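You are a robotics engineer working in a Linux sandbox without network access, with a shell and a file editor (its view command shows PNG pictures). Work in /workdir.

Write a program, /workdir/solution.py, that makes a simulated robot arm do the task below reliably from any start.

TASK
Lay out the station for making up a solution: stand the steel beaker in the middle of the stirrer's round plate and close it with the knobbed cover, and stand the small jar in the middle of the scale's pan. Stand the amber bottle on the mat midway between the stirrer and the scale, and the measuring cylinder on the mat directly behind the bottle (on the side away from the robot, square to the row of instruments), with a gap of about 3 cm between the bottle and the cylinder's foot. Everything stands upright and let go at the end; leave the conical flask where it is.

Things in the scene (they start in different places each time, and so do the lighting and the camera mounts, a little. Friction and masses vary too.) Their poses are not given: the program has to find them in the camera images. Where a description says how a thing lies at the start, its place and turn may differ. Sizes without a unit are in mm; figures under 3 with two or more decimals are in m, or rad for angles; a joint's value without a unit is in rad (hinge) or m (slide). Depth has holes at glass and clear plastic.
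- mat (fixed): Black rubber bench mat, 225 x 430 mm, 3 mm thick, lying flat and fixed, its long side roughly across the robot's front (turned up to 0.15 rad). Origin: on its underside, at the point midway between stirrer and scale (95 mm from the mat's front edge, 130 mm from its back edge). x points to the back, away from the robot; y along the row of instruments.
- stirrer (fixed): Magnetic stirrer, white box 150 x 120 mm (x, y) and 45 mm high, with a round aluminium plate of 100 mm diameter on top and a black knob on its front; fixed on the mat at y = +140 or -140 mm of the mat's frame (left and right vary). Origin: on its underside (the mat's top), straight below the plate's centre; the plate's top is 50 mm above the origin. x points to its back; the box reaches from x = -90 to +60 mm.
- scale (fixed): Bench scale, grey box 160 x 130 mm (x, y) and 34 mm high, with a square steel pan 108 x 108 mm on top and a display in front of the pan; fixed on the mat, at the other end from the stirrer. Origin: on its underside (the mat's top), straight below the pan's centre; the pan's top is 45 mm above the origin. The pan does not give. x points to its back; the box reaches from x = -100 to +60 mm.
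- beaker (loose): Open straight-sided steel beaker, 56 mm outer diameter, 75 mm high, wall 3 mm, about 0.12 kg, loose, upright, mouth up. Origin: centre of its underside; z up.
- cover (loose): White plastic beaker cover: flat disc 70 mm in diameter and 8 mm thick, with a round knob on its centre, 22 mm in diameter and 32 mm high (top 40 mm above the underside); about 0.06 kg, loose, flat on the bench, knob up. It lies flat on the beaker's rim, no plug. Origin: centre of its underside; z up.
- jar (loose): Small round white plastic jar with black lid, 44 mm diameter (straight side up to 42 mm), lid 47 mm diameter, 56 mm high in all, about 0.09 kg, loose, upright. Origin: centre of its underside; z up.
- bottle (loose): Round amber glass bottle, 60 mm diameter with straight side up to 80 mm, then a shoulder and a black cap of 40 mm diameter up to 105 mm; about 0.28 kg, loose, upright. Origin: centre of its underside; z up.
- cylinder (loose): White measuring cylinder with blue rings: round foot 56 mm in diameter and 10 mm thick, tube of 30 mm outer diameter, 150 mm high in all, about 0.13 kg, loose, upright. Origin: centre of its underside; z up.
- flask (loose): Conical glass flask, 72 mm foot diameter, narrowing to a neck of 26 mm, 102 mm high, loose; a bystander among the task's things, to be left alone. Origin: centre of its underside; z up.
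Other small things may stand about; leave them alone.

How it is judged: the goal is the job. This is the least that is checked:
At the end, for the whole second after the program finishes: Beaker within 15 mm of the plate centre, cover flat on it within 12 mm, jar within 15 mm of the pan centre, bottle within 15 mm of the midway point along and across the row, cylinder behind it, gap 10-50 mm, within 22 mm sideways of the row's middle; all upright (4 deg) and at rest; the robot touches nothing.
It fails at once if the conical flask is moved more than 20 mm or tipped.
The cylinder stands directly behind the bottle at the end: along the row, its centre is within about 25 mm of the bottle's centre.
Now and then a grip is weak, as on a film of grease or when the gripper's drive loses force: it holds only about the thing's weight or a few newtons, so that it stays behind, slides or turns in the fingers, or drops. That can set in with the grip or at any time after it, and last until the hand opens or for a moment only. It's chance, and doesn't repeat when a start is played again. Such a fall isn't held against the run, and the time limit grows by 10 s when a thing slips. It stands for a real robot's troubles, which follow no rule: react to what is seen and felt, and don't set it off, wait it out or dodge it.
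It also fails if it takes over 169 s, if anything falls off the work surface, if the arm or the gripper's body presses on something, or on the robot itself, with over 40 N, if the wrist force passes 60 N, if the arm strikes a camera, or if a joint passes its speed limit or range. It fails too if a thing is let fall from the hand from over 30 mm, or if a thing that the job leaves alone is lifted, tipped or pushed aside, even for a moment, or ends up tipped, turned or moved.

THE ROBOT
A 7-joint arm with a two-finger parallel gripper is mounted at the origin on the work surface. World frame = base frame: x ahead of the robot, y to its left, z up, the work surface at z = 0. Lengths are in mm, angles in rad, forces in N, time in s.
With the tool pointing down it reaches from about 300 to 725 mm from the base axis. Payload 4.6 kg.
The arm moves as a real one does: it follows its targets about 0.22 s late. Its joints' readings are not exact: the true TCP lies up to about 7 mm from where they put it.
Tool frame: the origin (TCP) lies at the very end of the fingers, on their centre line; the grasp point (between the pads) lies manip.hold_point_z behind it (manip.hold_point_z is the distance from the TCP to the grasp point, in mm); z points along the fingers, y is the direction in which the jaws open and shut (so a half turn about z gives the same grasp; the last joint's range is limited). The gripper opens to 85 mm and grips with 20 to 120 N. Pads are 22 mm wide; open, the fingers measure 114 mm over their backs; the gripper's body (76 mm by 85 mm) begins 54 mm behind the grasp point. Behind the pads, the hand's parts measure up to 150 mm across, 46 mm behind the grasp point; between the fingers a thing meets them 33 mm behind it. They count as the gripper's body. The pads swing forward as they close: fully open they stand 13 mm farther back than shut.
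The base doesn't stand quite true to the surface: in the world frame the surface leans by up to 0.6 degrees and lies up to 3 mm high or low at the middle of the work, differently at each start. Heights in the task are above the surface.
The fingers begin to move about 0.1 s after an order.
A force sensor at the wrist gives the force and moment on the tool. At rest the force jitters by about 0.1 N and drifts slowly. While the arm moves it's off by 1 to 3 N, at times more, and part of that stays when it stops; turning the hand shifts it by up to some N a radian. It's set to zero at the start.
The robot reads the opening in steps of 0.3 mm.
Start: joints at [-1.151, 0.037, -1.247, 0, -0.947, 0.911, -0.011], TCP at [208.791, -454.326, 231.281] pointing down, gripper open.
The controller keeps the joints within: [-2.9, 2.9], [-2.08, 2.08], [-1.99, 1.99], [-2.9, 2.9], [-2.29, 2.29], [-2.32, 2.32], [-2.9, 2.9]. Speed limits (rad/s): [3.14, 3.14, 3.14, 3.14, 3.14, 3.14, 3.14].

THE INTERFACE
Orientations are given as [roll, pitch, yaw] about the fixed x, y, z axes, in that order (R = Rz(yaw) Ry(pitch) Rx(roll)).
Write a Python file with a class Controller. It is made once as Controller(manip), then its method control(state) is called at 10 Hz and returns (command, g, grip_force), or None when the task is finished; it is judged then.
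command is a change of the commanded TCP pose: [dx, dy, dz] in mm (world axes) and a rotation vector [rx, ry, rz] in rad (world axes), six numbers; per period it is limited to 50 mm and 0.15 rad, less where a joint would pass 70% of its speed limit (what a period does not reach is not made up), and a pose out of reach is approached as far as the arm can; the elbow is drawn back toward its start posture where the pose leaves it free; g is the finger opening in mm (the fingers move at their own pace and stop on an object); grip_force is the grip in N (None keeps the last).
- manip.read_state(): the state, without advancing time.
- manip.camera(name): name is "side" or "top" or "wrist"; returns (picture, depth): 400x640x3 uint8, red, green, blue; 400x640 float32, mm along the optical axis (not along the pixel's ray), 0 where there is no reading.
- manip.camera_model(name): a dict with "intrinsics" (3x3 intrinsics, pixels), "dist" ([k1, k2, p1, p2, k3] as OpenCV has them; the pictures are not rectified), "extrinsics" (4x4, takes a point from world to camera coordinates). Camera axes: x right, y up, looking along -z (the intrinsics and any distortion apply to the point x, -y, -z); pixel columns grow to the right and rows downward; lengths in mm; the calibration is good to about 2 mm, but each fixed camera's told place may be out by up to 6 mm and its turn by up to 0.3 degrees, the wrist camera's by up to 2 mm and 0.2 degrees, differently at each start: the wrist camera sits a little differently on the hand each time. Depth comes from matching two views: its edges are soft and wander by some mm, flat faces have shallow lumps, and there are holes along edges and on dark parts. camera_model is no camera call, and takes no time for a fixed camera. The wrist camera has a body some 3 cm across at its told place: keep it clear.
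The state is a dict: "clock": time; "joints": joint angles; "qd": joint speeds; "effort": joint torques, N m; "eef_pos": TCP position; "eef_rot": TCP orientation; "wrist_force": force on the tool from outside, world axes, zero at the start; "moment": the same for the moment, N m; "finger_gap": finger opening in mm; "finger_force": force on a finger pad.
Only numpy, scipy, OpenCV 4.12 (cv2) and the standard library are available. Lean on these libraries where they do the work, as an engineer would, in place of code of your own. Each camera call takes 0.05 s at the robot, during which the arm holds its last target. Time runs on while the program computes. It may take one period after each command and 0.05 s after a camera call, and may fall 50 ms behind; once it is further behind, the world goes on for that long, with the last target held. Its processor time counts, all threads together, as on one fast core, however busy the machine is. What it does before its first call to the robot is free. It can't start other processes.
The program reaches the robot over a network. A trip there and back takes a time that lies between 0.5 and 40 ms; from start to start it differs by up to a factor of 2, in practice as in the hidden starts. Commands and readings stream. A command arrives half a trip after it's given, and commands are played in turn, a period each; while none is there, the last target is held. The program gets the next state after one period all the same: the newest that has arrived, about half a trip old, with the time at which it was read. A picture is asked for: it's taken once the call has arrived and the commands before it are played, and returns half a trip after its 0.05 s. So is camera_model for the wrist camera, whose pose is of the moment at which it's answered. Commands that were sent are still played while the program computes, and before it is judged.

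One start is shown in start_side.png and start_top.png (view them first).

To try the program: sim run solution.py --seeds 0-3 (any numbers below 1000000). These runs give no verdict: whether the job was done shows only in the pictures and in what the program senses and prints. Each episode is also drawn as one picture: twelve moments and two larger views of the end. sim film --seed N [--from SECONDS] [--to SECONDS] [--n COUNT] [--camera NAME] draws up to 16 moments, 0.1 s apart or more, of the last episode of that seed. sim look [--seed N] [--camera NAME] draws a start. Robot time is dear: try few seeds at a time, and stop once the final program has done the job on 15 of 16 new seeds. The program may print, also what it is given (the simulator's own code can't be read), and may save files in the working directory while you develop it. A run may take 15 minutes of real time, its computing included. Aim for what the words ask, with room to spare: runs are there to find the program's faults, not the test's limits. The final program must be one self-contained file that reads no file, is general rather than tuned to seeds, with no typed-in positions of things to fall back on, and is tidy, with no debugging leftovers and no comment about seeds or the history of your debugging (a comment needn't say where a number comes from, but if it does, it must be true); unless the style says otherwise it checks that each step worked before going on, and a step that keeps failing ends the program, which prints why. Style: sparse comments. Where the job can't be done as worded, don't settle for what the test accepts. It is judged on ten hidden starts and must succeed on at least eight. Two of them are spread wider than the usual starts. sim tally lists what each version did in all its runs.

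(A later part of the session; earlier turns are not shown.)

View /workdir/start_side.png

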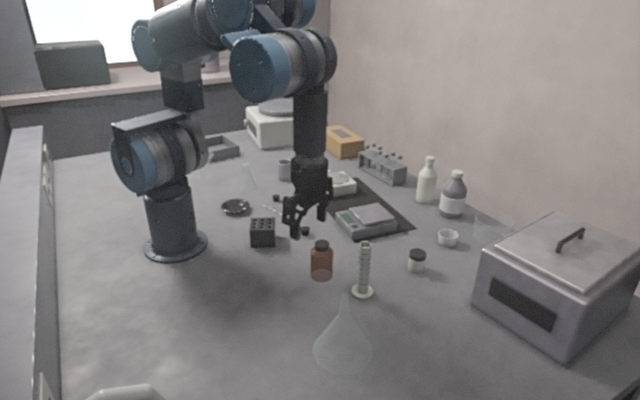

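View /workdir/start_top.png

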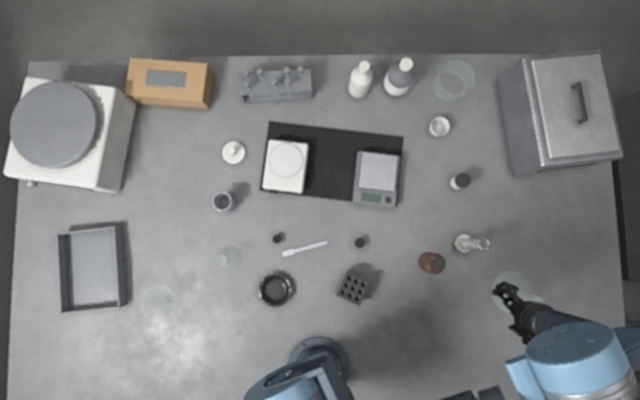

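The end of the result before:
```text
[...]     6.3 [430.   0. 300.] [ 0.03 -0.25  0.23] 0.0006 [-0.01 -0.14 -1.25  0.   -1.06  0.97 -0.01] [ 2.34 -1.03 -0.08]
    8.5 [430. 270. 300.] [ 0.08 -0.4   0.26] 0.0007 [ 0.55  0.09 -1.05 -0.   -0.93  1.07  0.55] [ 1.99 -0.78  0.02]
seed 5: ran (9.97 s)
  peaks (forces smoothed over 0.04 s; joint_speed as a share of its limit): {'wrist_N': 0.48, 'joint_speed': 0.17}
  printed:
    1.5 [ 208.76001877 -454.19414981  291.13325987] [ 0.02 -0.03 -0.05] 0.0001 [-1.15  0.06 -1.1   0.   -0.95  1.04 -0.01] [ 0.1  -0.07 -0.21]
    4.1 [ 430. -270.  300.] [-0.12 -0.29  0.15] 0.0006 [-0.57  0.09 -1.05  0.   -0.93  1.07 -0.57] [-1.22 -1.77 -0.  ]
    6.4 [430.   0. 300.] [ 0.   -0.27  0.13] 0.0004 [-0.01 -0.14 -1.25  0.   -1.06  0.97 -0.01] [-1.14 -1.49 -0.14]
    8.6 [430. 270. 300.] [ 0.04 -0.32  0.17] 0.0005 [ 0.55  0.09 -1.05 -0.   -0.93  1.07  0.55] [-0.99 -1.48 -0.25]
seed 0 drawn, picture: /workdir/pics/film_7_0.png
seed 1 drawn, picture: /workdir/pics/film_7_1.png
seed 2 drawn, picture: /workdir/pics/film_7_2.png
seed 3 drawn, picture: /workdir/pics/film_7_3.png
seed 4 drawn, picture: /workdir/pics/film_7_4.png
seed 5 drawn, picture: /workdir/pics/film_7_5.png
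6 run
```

```bash
cd /workdir; ls data; cat > k.py <<'E'
import numpy as np,pickle,glob,cv2
from scipy.spatial.transform import Rotation as Ro
from scipy.optimize import least_squares
np.set_printoptions(precision=3,suppress=True,linewidth=150)
for f in sorted(glob.glob('data/q*')):
    d=pickle.load(open(f,'rb'));print(f,len(d['views']))
    for _,m,st in d['views']:
        T=np.eye(4);T[:3,:3]=Ro.from_euler('xyz',st['eef_rot']).as_matrix();T[:3,3]=st['eef_pos']
        H=np.linalg.inv(m['extrinsics']@T);print(H[:3,3],Ro.from_matrix(H[:3,:3]).as_rotvec(),st['finger_gap'])
d=pickle.load(open('data/q0.pkl','rb'))
L=d['log'];Q=np.array([l[0]['joints'] for l in L]);P=np.array([l[0]['eef_pos'] for l in L]);R=Ro.from_euler('xyz',[l[0]['eef_rot'] for l in L])
ax=np.array([[0,0,1],[0,1,0],[0,-1,0],[0,0,1],[0,-1,0],[0,1,0],[0,0,1.]])
import itertools
def fk(x,ax):
    r=Ro.identity(len(Q));p=np.zeros((len(Q),3))
    for i in range(7):
        r=r*Ro.from_rotvec(Q[:,i:i+1]*ax[i]);p=p+r.apply(x[3*i:3*i+3])
    return p,r
for s4 in (1,-1):
  for s7 in (1,-1):
    a=ax.copy();a[3]*=s4;a[6]*=s7
    p,r=fk(np.zeros(21),a);e=(r.inv()*R).as_rotvec();print(s4,s7,(r.inv()*R*(r[0].inv()*R[0]).inv()).magnitude().max(),e[0])
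    o=least_squares(lambda x:np.r_[(fk(x,a)[0]-P).ravel(),x*1e-3],np.zeros(21));print(np.abs(o.fun[:-21]).max(),o.x.reshape(7,3))
for l in L[15:70]:print(round(l[0]['clock'],2),l[0]['eef_pos']-l[1],l[0]['wrist_force'],l[0]['moment'])
rows=[]
for (im,dp),m,st in d['views'][:8]:
    K=m['intrinsics'];E=np.linalg.inv(m['extrinsics'])
    u,v=np.meshgrid(np.arange(640),np.arange(400))
    n=cv2.undistortPoints(np.stack([u,v],-1).reshape(-1,1,2).astype(float),K,m['dist']).reshape(400,640,2)
    P=np.stack([n[...,0]*dp,-n[...,1]*dp,-dp],-1)@E[:3,:3].T+E[:3,3]
    h=cv2.applyColorMap(np.clip((P[...,2]+10)/170*255,0,255).astype(np.uint8),cv2.COLORMAP_TURBO);h[dp==0]=0
    rows.append(np.hstack([im[...,::-1],h]))
cv2.imwrite('a.png',np.vstack(rows[:3]));cv2.imwrite('b.png',np.vstack(rows[3:7]))
E
python3 k.py
```

View /workdir/a.png

View /workdir/b.png

```text
p0.pkl
q0.pkl
q1.pkl
q2.pkl
q3.pkl
q4.pkl
q5.pkl
data/q0.pkl 9
[  67.181    4.444 -142.607] [2.077 2.076 0.285] 84.90599999999999
[  67.137    4.434 -142.596] [2.077 2.076 0.285] 84.90599999999999
[  67.145    4.44  -142.601] [2.077 2.076 0.285] 84.90599999999999
[  67.166    4.494 -142.534] [2.077 2.076 0.285] 84.90599999999999
[  67.148    4.477 -142.624] [2.077 2.076 0.285] 45.123
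[  67.159    4.504 -142.601] [2.077 2.076 0.285] 0.0
[  67.154    4.422 -142.603] [2.077 2.076 0.285] 84.90599999999999
[  67.16     4.482 -142.328] [2.077 2.076 0.285] 84.90599999999999
[  67.125    4.502 -142.633] [2.077 2.076 0.285] 84.90599999999999
data/q1.pkl 9
[  67.175    4.454 -142.602] [2.077 2.076 0.285] 84.90599999999999
[  67.137    4.442 -142.604] [2.077 2.076 0.285] 84.90599999999999
[  67.143    4.433 -142.607] [2.077 2.076 0.285] 84.90599999999999
[  67.171    4.497 -142.54 ] [2.077 2.076 0.285] 84.90599999999999
[  67.16     4.488 -142.621] [2.077 2.076 0.285] 45.123
[  67.162    4.503 -142.598] [2.077 2.076 0.285] 0.0
[  67.156    4.414 -142.603] [2.077 2.076 0.285] 84.90599999999999
[  67.156    4.488 -142.328] [2.077 2.076 0.286] 84.90599999999999
[  67.13     4.499 -142.646] [2.077 2.076 0.285] 84.90599999999999
data/q2.pkl 9
[  67.169    4.453 -142.61 ] [2.077 2.076 0.285] 84.90599999999999
[  67.144    4.439 -142.596] [2.077 2.076 0.285] 84.90599999999999
[  67.146    4.437 -142.609] [2.077 2.076 0.285] 84.90599999999999
[  67.169    4.49  -142.543] [2.077 2.076 0.285] 84.90599999999999
[  67.148    4.475 -142.618] [2.077 2.076 0.285] 45.123
[  67.162    4.505 -142.602] [2.077 2.076 0.285] 0.0
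[  67.154    4.429 -142.61 ] [2.077 2.076 0.285] 84.90599999999999
[  67.157    4.487 -142.307] [2.077 2.076 0.286] 84.90599999999999
[  67.125    4.499 -142.646] [2.077 2.076 0.285] 84.90599999999999
data/q3.pkl 9
[  67.194    4.423 -142.608] [2.077 2.076 0.285] 84.90599999999999
[  67.138    4.44  -142.594] [2.077 2.076 0.285] 84.90599999999999
[  67.141    4.439 -142.601] [2.077 2.076 0.285] 84.90599999999999
[  67.174    4.496 -142.533] [2.077 2.076 0.285] 84.90599999999999
[  67.149    4.484 -142.626] [2.077 2.076 0.285] 45.123
[  67.158    4.5   -142.603] [2.077 2.076 0.285] 0.0
[  67.154    4.416 -142.608] [2.077 2.076 0.285] 84.90599999999999
[  67.16     4.487 -142.325] [2.077 2.076 0.286] 84.90599999999999
[  67.126    4.507 -142.642] [2.077 2.076 0.285] 84.90599999999999
data/q4.pkl 3
[  67.171    4.456 -142.601] [2.077 2.076 0.285] 84.90599999999999
[  67.14     4.429 -142.594] [2.077 2.076 0.285] 84.90599999999999
[  67.143    4.438 -142.601] [2.077 2.076 0.285] 84.90599999999999
data/q5.pkl 3
[  67.174    4.453 -142.6  ] [2.077 2.076 0.285] 84.90599999999999
[  67.14     4.431 -142.605] [2.077 2.076 0.285] 84.90599999999999
[  67.144    4.435 -142.602] [2.077 2.076 0.285] 84.90599999999999
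1 1 1.5313685333109833e-15 [ 0.    -0.    -3.142]
2.7595076176112343e-05 [[  0.      4.28  295.29 ]
 [ -0.      4.28  277.35 ]
 [ -0.      4.28  197.93 ]
 [  0.     -2.4   197.93 ]
 [  0.     -2.4   139.3  ]
 [ -0.     -2.4   183.885]
 [ -0.      0.    183.885]]
1 -1 2.1482907688528634 [-0.     0.     3.119]
2.7754964889936673e-05 [[  0.      4.28  295.29 ]
 [ -0.      4.28  277.35 ]
 [ -0.      4.28  197.93 ]
 [  0.     -2.4   197.93 ]
 [  0.     -2.4   139.3  ]
 [ -0.     -2.4   183.885]
 [  0.     -0.    183.885]]
-1 1 1.35448867412386 [-0.     0.     3.142]
93.97288712639906 [[ 166.336   50.804  508.167]
 [ 151.378  -89.724  331.737]
 [ 897.13    -5.313   27.711]
 [-917.897   53.462   35.923]
 [ -16.087  -56.483  304.8  ]
 [ 144.333   50.707  226.499]
 [   1.756   -0.499  218.027]]
-1 -1 2.148485078836913 [0.    0.    3.119]
93.97208692012703 [[ 165.612  -25.601  506.223]
 [ 151.339  -40.694  332.518]
 [ 896.682   21.738   54.252]
 [-918.432   19.482    9.673]
 [ -17.316   -0.61   304.967]
 [ 148.643   29.436  224.09 ]
 [  -2.946   -0.777  221.219]]
1.82 [-19.963 -17.541  -0.205] [-0.401 -0.266 -0.39 ] [-0.025  0.022 -0.004]
1.92 [-27.029 -23.116  -0.531] [-0.027 -0.315  0.21 ] [-0.     0.035  0.004]
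2.02 [-33.283 -28.227  -0.905] [-0.684 -0.252  0.127] [-0.019  0.047 -0.003]
2.12 [-38.587 -32.708  -1.179] [-1.329 -0.269  0.632] [-0.014  0.034 -0.004]
2.22 [-42.918 -36.404  -1.393] [-1.931 -0.645  0.249] [-0.018  0.041 -0.007]
2.32 [-46.274 -39.311  -1.525] [-1.703  0.949  1.162] [-0.007  0.063  0.009]
2.42 [-48.637 -41.387  -1.617] [-1.445  0.112 -0.208] [-0.013  0.049 -0.004]
2.52 [-49.989 -42.604  -1.663] [-2.631 -0.426 -0.393] [-0.001  0.06   0.013]
2.62 [-50.251 -43.033  -1.71 ] [-2.425 -0.368 -0.148] [-0.013  0.087  0.008]
2.72 [-49.583 -42.458  -2.135] [-2.117  1.063 -1.147] [-0.014  0.092  0.022]
2.82 [-48.329 -40.53   -2.115] [-2.701 -0.048 -0.231] [0.009 0.101 0.023]
2.92 [-45.601 -38.246  -1.979] [-2.236 -0.537 -0.236] [-0.02   0.098  0.01 ]
3.02 [-41.846 -35.059  -1.811] [-4.193 -2.43   1.232] [-0.022  0.102  0.017]
3.12 [-37.059 -30.968  -1.617] [-3.24  -0.885 -0.435] [-0.028  0.12   0.031]
3.22 [-31.224 -25.998  -1.379] [-4.215 -1.961  0.551] [-0.033  0.129  0.033]
3.32 [-24.343 -20.158  -1.07 ] [-3.41  -2.494 -0.228] [-0.012  0.141  0.032]
3.42 [-16.281 -13.63   -0.614] [-4.946 -1.539  0.427] [-0.035  0.137  0.027]
3.52 [-8.949 -7.644 -0.24 ] [-3.995 -1.148 -0.517] [-0.041  0.139  0.037]
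3.62 [-4.243 -3.755 -0.02 ] [-4.628 -1.678 -0.536] [-0.061  0.142  0.025]
3.72 [-1.852 -1.775  0.125] [-4.695 -1.656 -0.157] [-0.042  0.137  0.047]
3.82 [-0.833 -0.932  0.192] [-4.29  -1.677  0.003] [-0.06   0.154  0.038]
3.92 [-0.409 -0.603  0.236] [-4.658 -1.809 -0.381] [-0.073  0.153  0.045]
4.02 [-0.214 -0.459  0.257] [-4.958 -1.722 -0.063] [-0.06   0.157  0.043]
4.12 [-0.131 -3.424  0.261] [-4.648 -2.011 -0.041] [-0.057  0.159  0.05 ]
4.27 [  0.017 -11.814   0.264] [-4.696 -1.966 -0.   ] [-0.064  0.15   0.035]
4.37 [  0.394 -24.131   0.526] [-4.791 -2.144 -0.255] [-0.09   0.161  0.037]
4.47 [  0.468 -37.188   0.577] [-4.643 -1.95  -0.607] [-0.088  0.152  0.045]
4.57 [  0.306 -49.055   0.429] [-4.208 -2.198 -0.377] [-0.092  0.152  0.044]
4.67 [  0.389 -59.138   0.429] [-4.509 -3.224 -0.492] [-0.083  0.15   0.045]
4.77 [  0.53  -66.999   0.466] [-5.387 -3.273  0.195] [-0.082  0.158  0.032]
4.87 [  0.718 -72.58    0.536] [-4.239 -2.607  0.264] [-0.083  0.154  0.04 ]
4.97 [  0.889 -75.775   0.582] [-4.145 -2.127  0.516] [-0.081  0.151  0.037]
5.07 [  1.007 -76.517   0.594] [-4.363 -2.701 -1.216] [-0.058  0.167  0.043]
5.17 [  1.079 -74.818   0.59 ] [-5.237 -3.499 -1.162] [-0.058  0.156  0.029]
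5.27 [  1.083 -70.668   0.575] [-3.878 -2.995 -0.01 ] [-0.062  0.159  0.042]
5.37 [  1.025 -64.075   0.554] [-4.691 -1.803  0.128] [-0.058  0.144  0.04 ]
5.47 [  0.896 -55.002   0.527] [-5.091 -1.831  0.001] [-0.043  0.163  0.039]
5.57 [  0.72  -43.45    0.508] [-5.072 -2.207  0.569] [-0.018  0.155  0.033]
5.67 [  0.505 -29.416   0.479] [-3.997 -1.405  0.688] [-0.038  0.144  0.038]
5.77 [  0.299 -16.183   0.467] [-4.135 -1.815  0.013] [-0.009  0.149  0.044]
5.87 [ 0.19 -7.61  0.4 ] [-4.431 -1.904  0.125] [-0.024  0.147  0.046]
5.97 [ 0.112 -3.241  0.333] [-4.232 -1.855  0.524] [-0.048  0.155  0.032]
6.07 [ 0.074 -1.406  0.286] [-4.572 -1.597  0.272] [-0.043  0.153  0.044]
6.17 [ 0.051 -0.675  0.268] [-4.88  -1.779  0.126] [-0.051  0.157  0.026]
6.27 [ 0.039 -0.37   0.251] [-4.605 -2.121 -0.083] [-0.056  0.155  0.039]
6.37 [ 0.037 -3.269  0.247] [-4.649 -1.925 -0.05 ] [-0.056  0.154  0.029]
6.53 [  0.009 -11.654   0.231] [-4.718 -2.067 -0.228] [-0.065  0.143  0.052]
6.62 [  0.003 -23.708   0.225] [-4.887 -2.2    0.07 ] [-0.068  0.163  0.032]
6.72 [ -0.024 -36.738   0.226] [-4.152 -2.495  0.324] [-0.078  0.145  0.038]
6.83 [ -0.197 -48.821   0.037] [-4.007 -2.561  0.119] [-0.088  0.143  0.037]
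6.92 [ -0.25  -59.124  -0.163] [-5.388 -1.996  0.574] [-0.087  0.154  0.043]
7.03 [  0.177 -67.202  -0.155] [-4.432 -2.603  0.178] [-0.079  0.147  0.044]
7.12 [  0.347 -72.955  -0.138] [-5.031 -1.943  0.817] [-0.069  0.146  0.034]
7.22 [  0.516 -76.278  -0.115] [-4.513 -1.808 -0.056] [-0.069  0.153  0.031]
7.33 [  0.642 -77.147  -0.086] [-3.772 -1.572  0.08 ] [-0.059  0.151  0.035]
```

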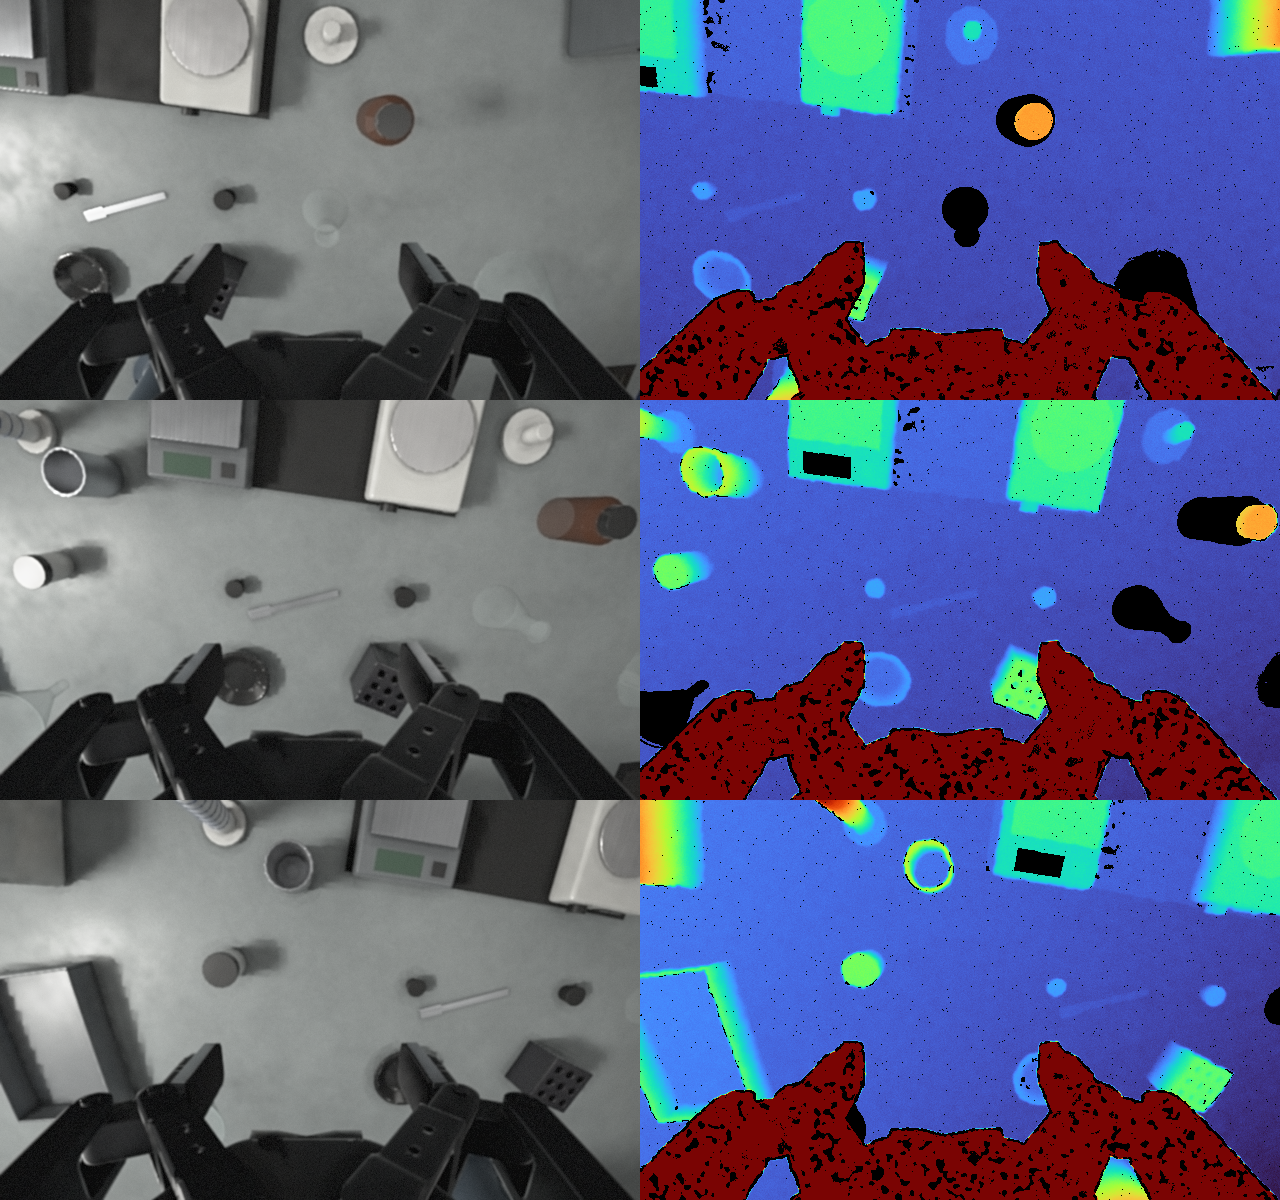

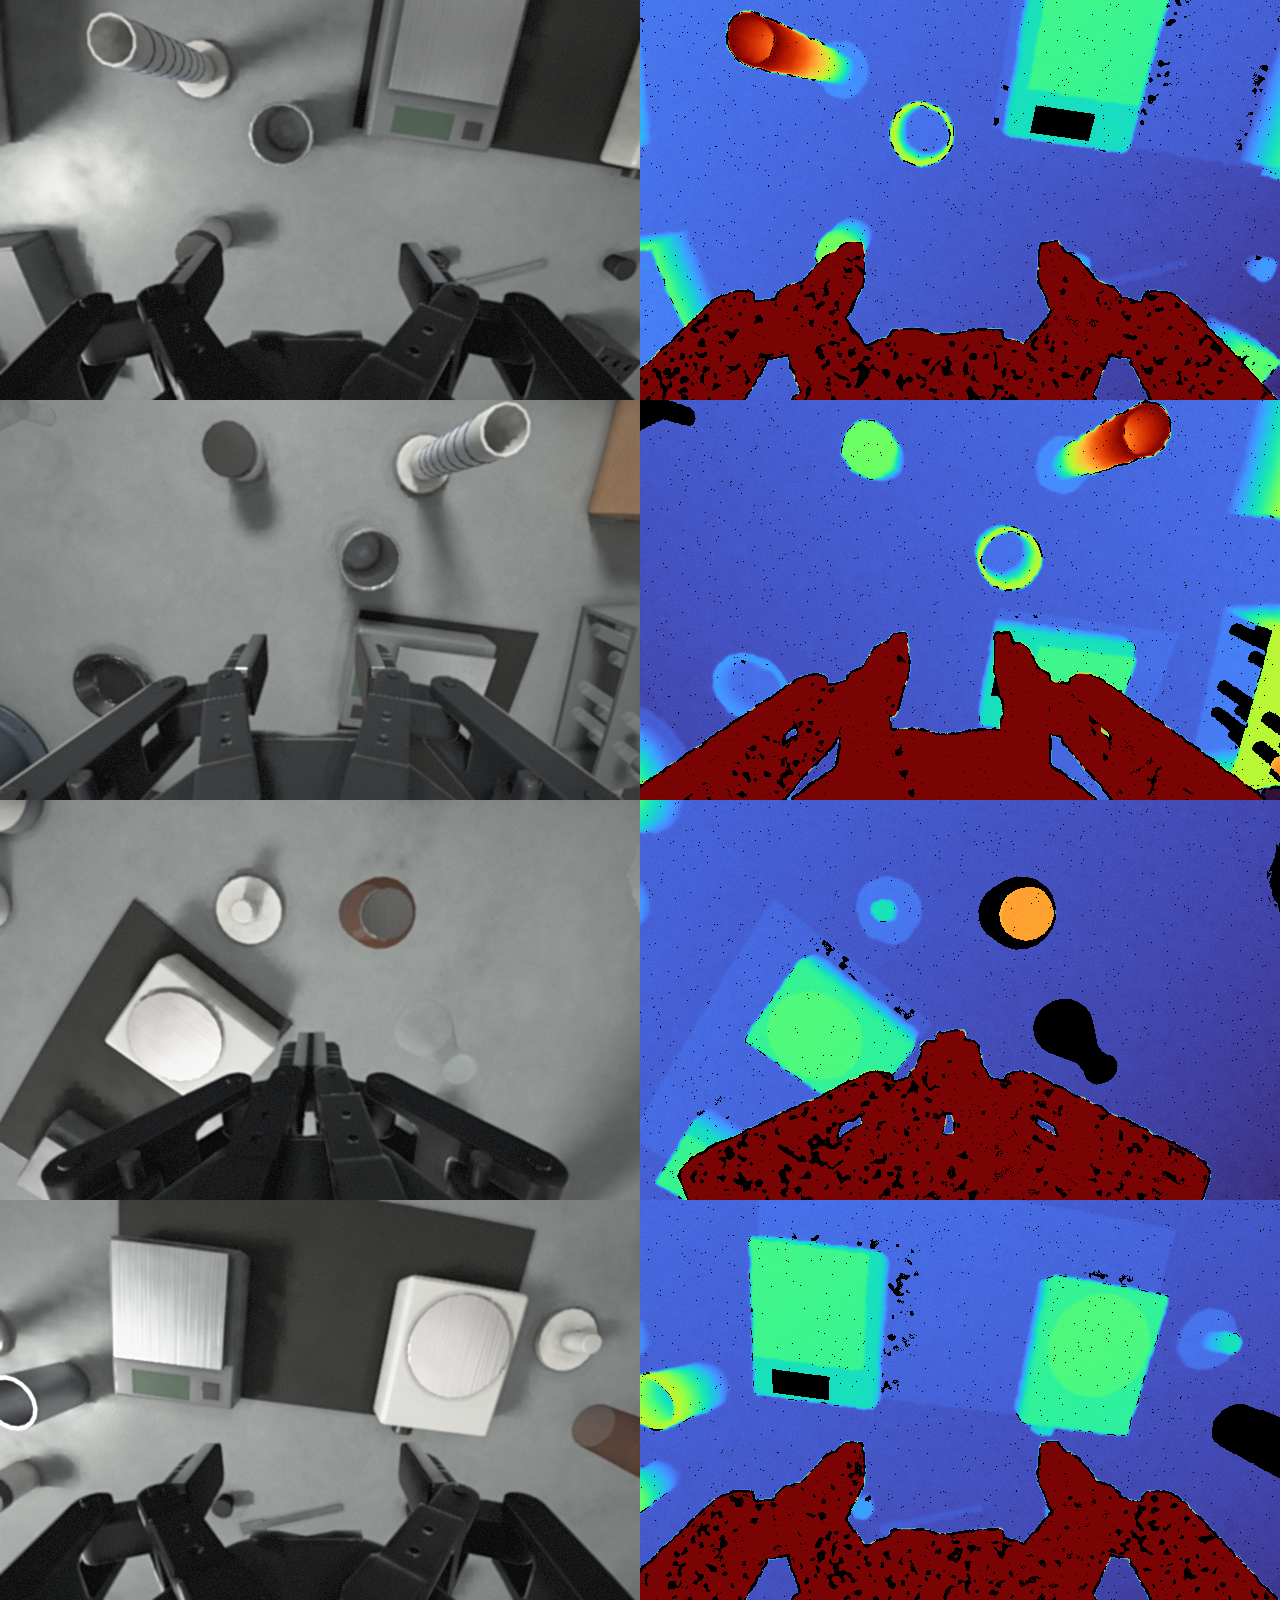

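```bash
cd /workdir; cat > k2.py <<'E'
import numpy as np,pickle,glob,cv2
from scipy.spatial.transform import Rotation as Ro
np.set_printoptions(precision=1,suppress=True,linewidth=170)
def cloud(v):
    (im,dp),m,st=v
    K=m['intrinsics'];E=np.linalg.inv(m['extrinsics'])
    u,v=np.meshgrid(np.arange(640),np.arange(400))
    n=cv2.undistortPoints(np.stack([u,v],-1).reshape(-1,1,2).astype(float),K,m['dist']).reshape(400,640,2)
    return np.stack([n[...,0]*dp,-n[...,1]*dp,-dp],-1)@E[:3,:3].T+E[:3,3],dp>0,im
d=pickle.load(open('data/q0.pkl','rb'))
pics=[]
for i in (3,4,5):
    P,ok,_=cloud(d['views'][i]);st=d['views'][i][2]
    T=(P[ok]-st['eef_pos'])@Ro.from_euler('xyz',st['eef_rot']).as_matrix()
    T=T[(T[:,2]<15)&(T[:,0]<50)]
    im=np.full((400,900,3),255,np.uint8)
    for k in range(-100,101,10):
        im[:,300+k*3-1]=220
    for k in range(0,121,10): im[370-k*3]=220
    a=(370+T[:,2]*3).astype(int).clip(0,399)
    im[a,(300+T[:,1]*3).astype(int).clip(0,599)]=0; im[a,(720+T[:,0]*3).astype(int).clip(600,899)]=0;im[:,720]=(0,0,255)
    pics.append(im)
cv2.imwrite('a.png',np.vstack(pics))
for f in sorted(glob.glob('data/q*')):
  d=pickle.load(open(f,'rb'))
  for v in d['views'][:7]:
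    P,ok,im=cloud(v);Q=P[ok&(im.mean(2)>70)][::7];Q=Q[abs(Q[:,2])<20];c=v[2]['eef_pos']
    A=np.c_[Q[:,:2]-c[:2],np.ones(len(Q))];w=np.ones(len(Q),bool)
    for t in (6,3,2,2): x=np.linalg.lstsq(A[w],Q[w,2],rcond=None)[0];r=Q[:,2]-A@x;w=abs(r)<t
    h=P[...,2]-(P[...,:2]-c[:2])@x[:2]-x[2]
    hh=np.histogram(h[ok],np.arange(20,160,.5))[0]
    from scipy.signal import find_peaks
    print(f,np.degrees(x[:2])*10,round(x[2],1),round(r[w].std(),2),find_peaks(hh,prominence=60)[0]*.5+20.25)
E
python3 k2.py
```

View /workdir/a.png

```text
data/q0.pkl [4.6 0.1] 5.0 0.82 [ 36.8  47.8  52.8  61.8 105.2]
data/q0.pkl [6.5 4. ] 6.1 0.82 [ 37.2  47.8  53.2  61.8 104.8]
data/q0.pkl [6.1 8.2] 8.0 0.82 [36.8 47.8 52.8 56.2 61.8]
data/q0.pkl [6.2 7.7] 8.3 0.74 [ 22.2  36.8  48.2  56.2  61.8 148.8]
data/q0.pkl [5.1 4.5] 8.4 0.74 [ 36.8  48.2  55.8  70.2 148.8]
data/q0.pkl [7.2 0.5] 5.4 0.75 [ 36.2  39.8  47.8  52.8 104.8]
data/q0.pkl [6.5 3.9] 6.8 0.74 [36.8 47.8 53.2]
data/q1.pkl [10.3 -2.1] -0.6 0.83 [36.8 48.2 52.8 62.2]
data/q1.pkl [12.2  1.7] -0.3 0.82 [36.8 48.2 52.8 61.8]
data/q1.pkl [11.7  6.1] 0.9 0.83 [36.8 48.2 61.8]
data/q1.pkl [12.   5.5] 2.1 0.74 [36.8 48.2 62.2]
data/q1.pkl [11.6  2.9] 2.2 0.74 [ 36.8  47.8  70.8 105.2]
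data/q1.pkl [12.3 -1.3] 0.7 0.76 [36.2 40.2 47.8 53.2 56.2]
data/q1.pkl [12.2  1.6] 2.0 0.74 [36.8 48.2 53.2 56.2]
data/q2.pkl [-0.1 -4.5] 3.6 0.83 [ 36.8  47.8  52.8  62.2 104.8]
data/q2.pkl [ 1.9 -0.7] 3.0 0.83 [36.8 47.8 53.2 55.2 61.8]
data/q2.pkl [1.3 3.6] 3.3 0.82 [36.8 48.2 55.8 61.8]
data/q2.pkl [1.5 3. ] 3.1 0.74 [36.8 48.2 55.8 61.8]
data/q2.pkl [1.6 0.8] 3.2 0.75 [36.8 47.8 55.8 70.2]
data/q2.pkl [ 1.6 -3. ] 3.7 0.8 [ 35.8  47.8  52.8 105.2]
data/q2.pkl [ 2.  -0.8] 2.8 0.76 [36.8 47.8 52.8]
data/q3.pkl [ 6.1 -1.5] -0.4 0.82 [37.2 48.2 53.2 61.8]
data/q3.pkl [8.  2.2] 1.0 0.82 [ 36.8  48.2  53.2  61.8 104.8]
data/q3.pkl [7.6 6.6] 3.3 0.83 [ 36.8  48.2  53.2  61.8 105.2]
data/q3.pkl [7.8 6. ] 3.9 0.74 [ 21.8  36.8  48.2  56.2  61.8 105.2]
data/q3.pkl [8.6 5.7] 4.0 0.75 [ 36.8  48.2  55.8  70.8 105.2]
data/q3.pkl [6.4 0. ] 0.4 0.78 [40.2 47.8 52.8]
data/q3.pkl [8.1 2.2] 2.2 0.75 [36.8 48.2 53.2]
data/q4.pkl [ 1.2 -5.4] 5.5 0.81 [ 36.8  48.2  52.8  61.8 104.8]
data/q4.pkl [ 3.1 -1.4] 4.6 0.82 [ 36.8  48.2  53.2  56.2  61.8 104.8]
data/q4.pkl [2.6 2.9] 4.6 0.82 [36.8 47.8 52.8 55.8 61.2]
data/q5.pkl [5.  0.1] 1.1 0.82 [36.8 47.8 56.2 61.2]
data/q5.pkl [6.9 3.9] 2.9 0.82 [36.8 47.8 52.8 61.2]
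data/q5.pkl [6.5 8.2] 5.6 0.82 [ 36.8  47.8  52.8  61.2 104.8]
```

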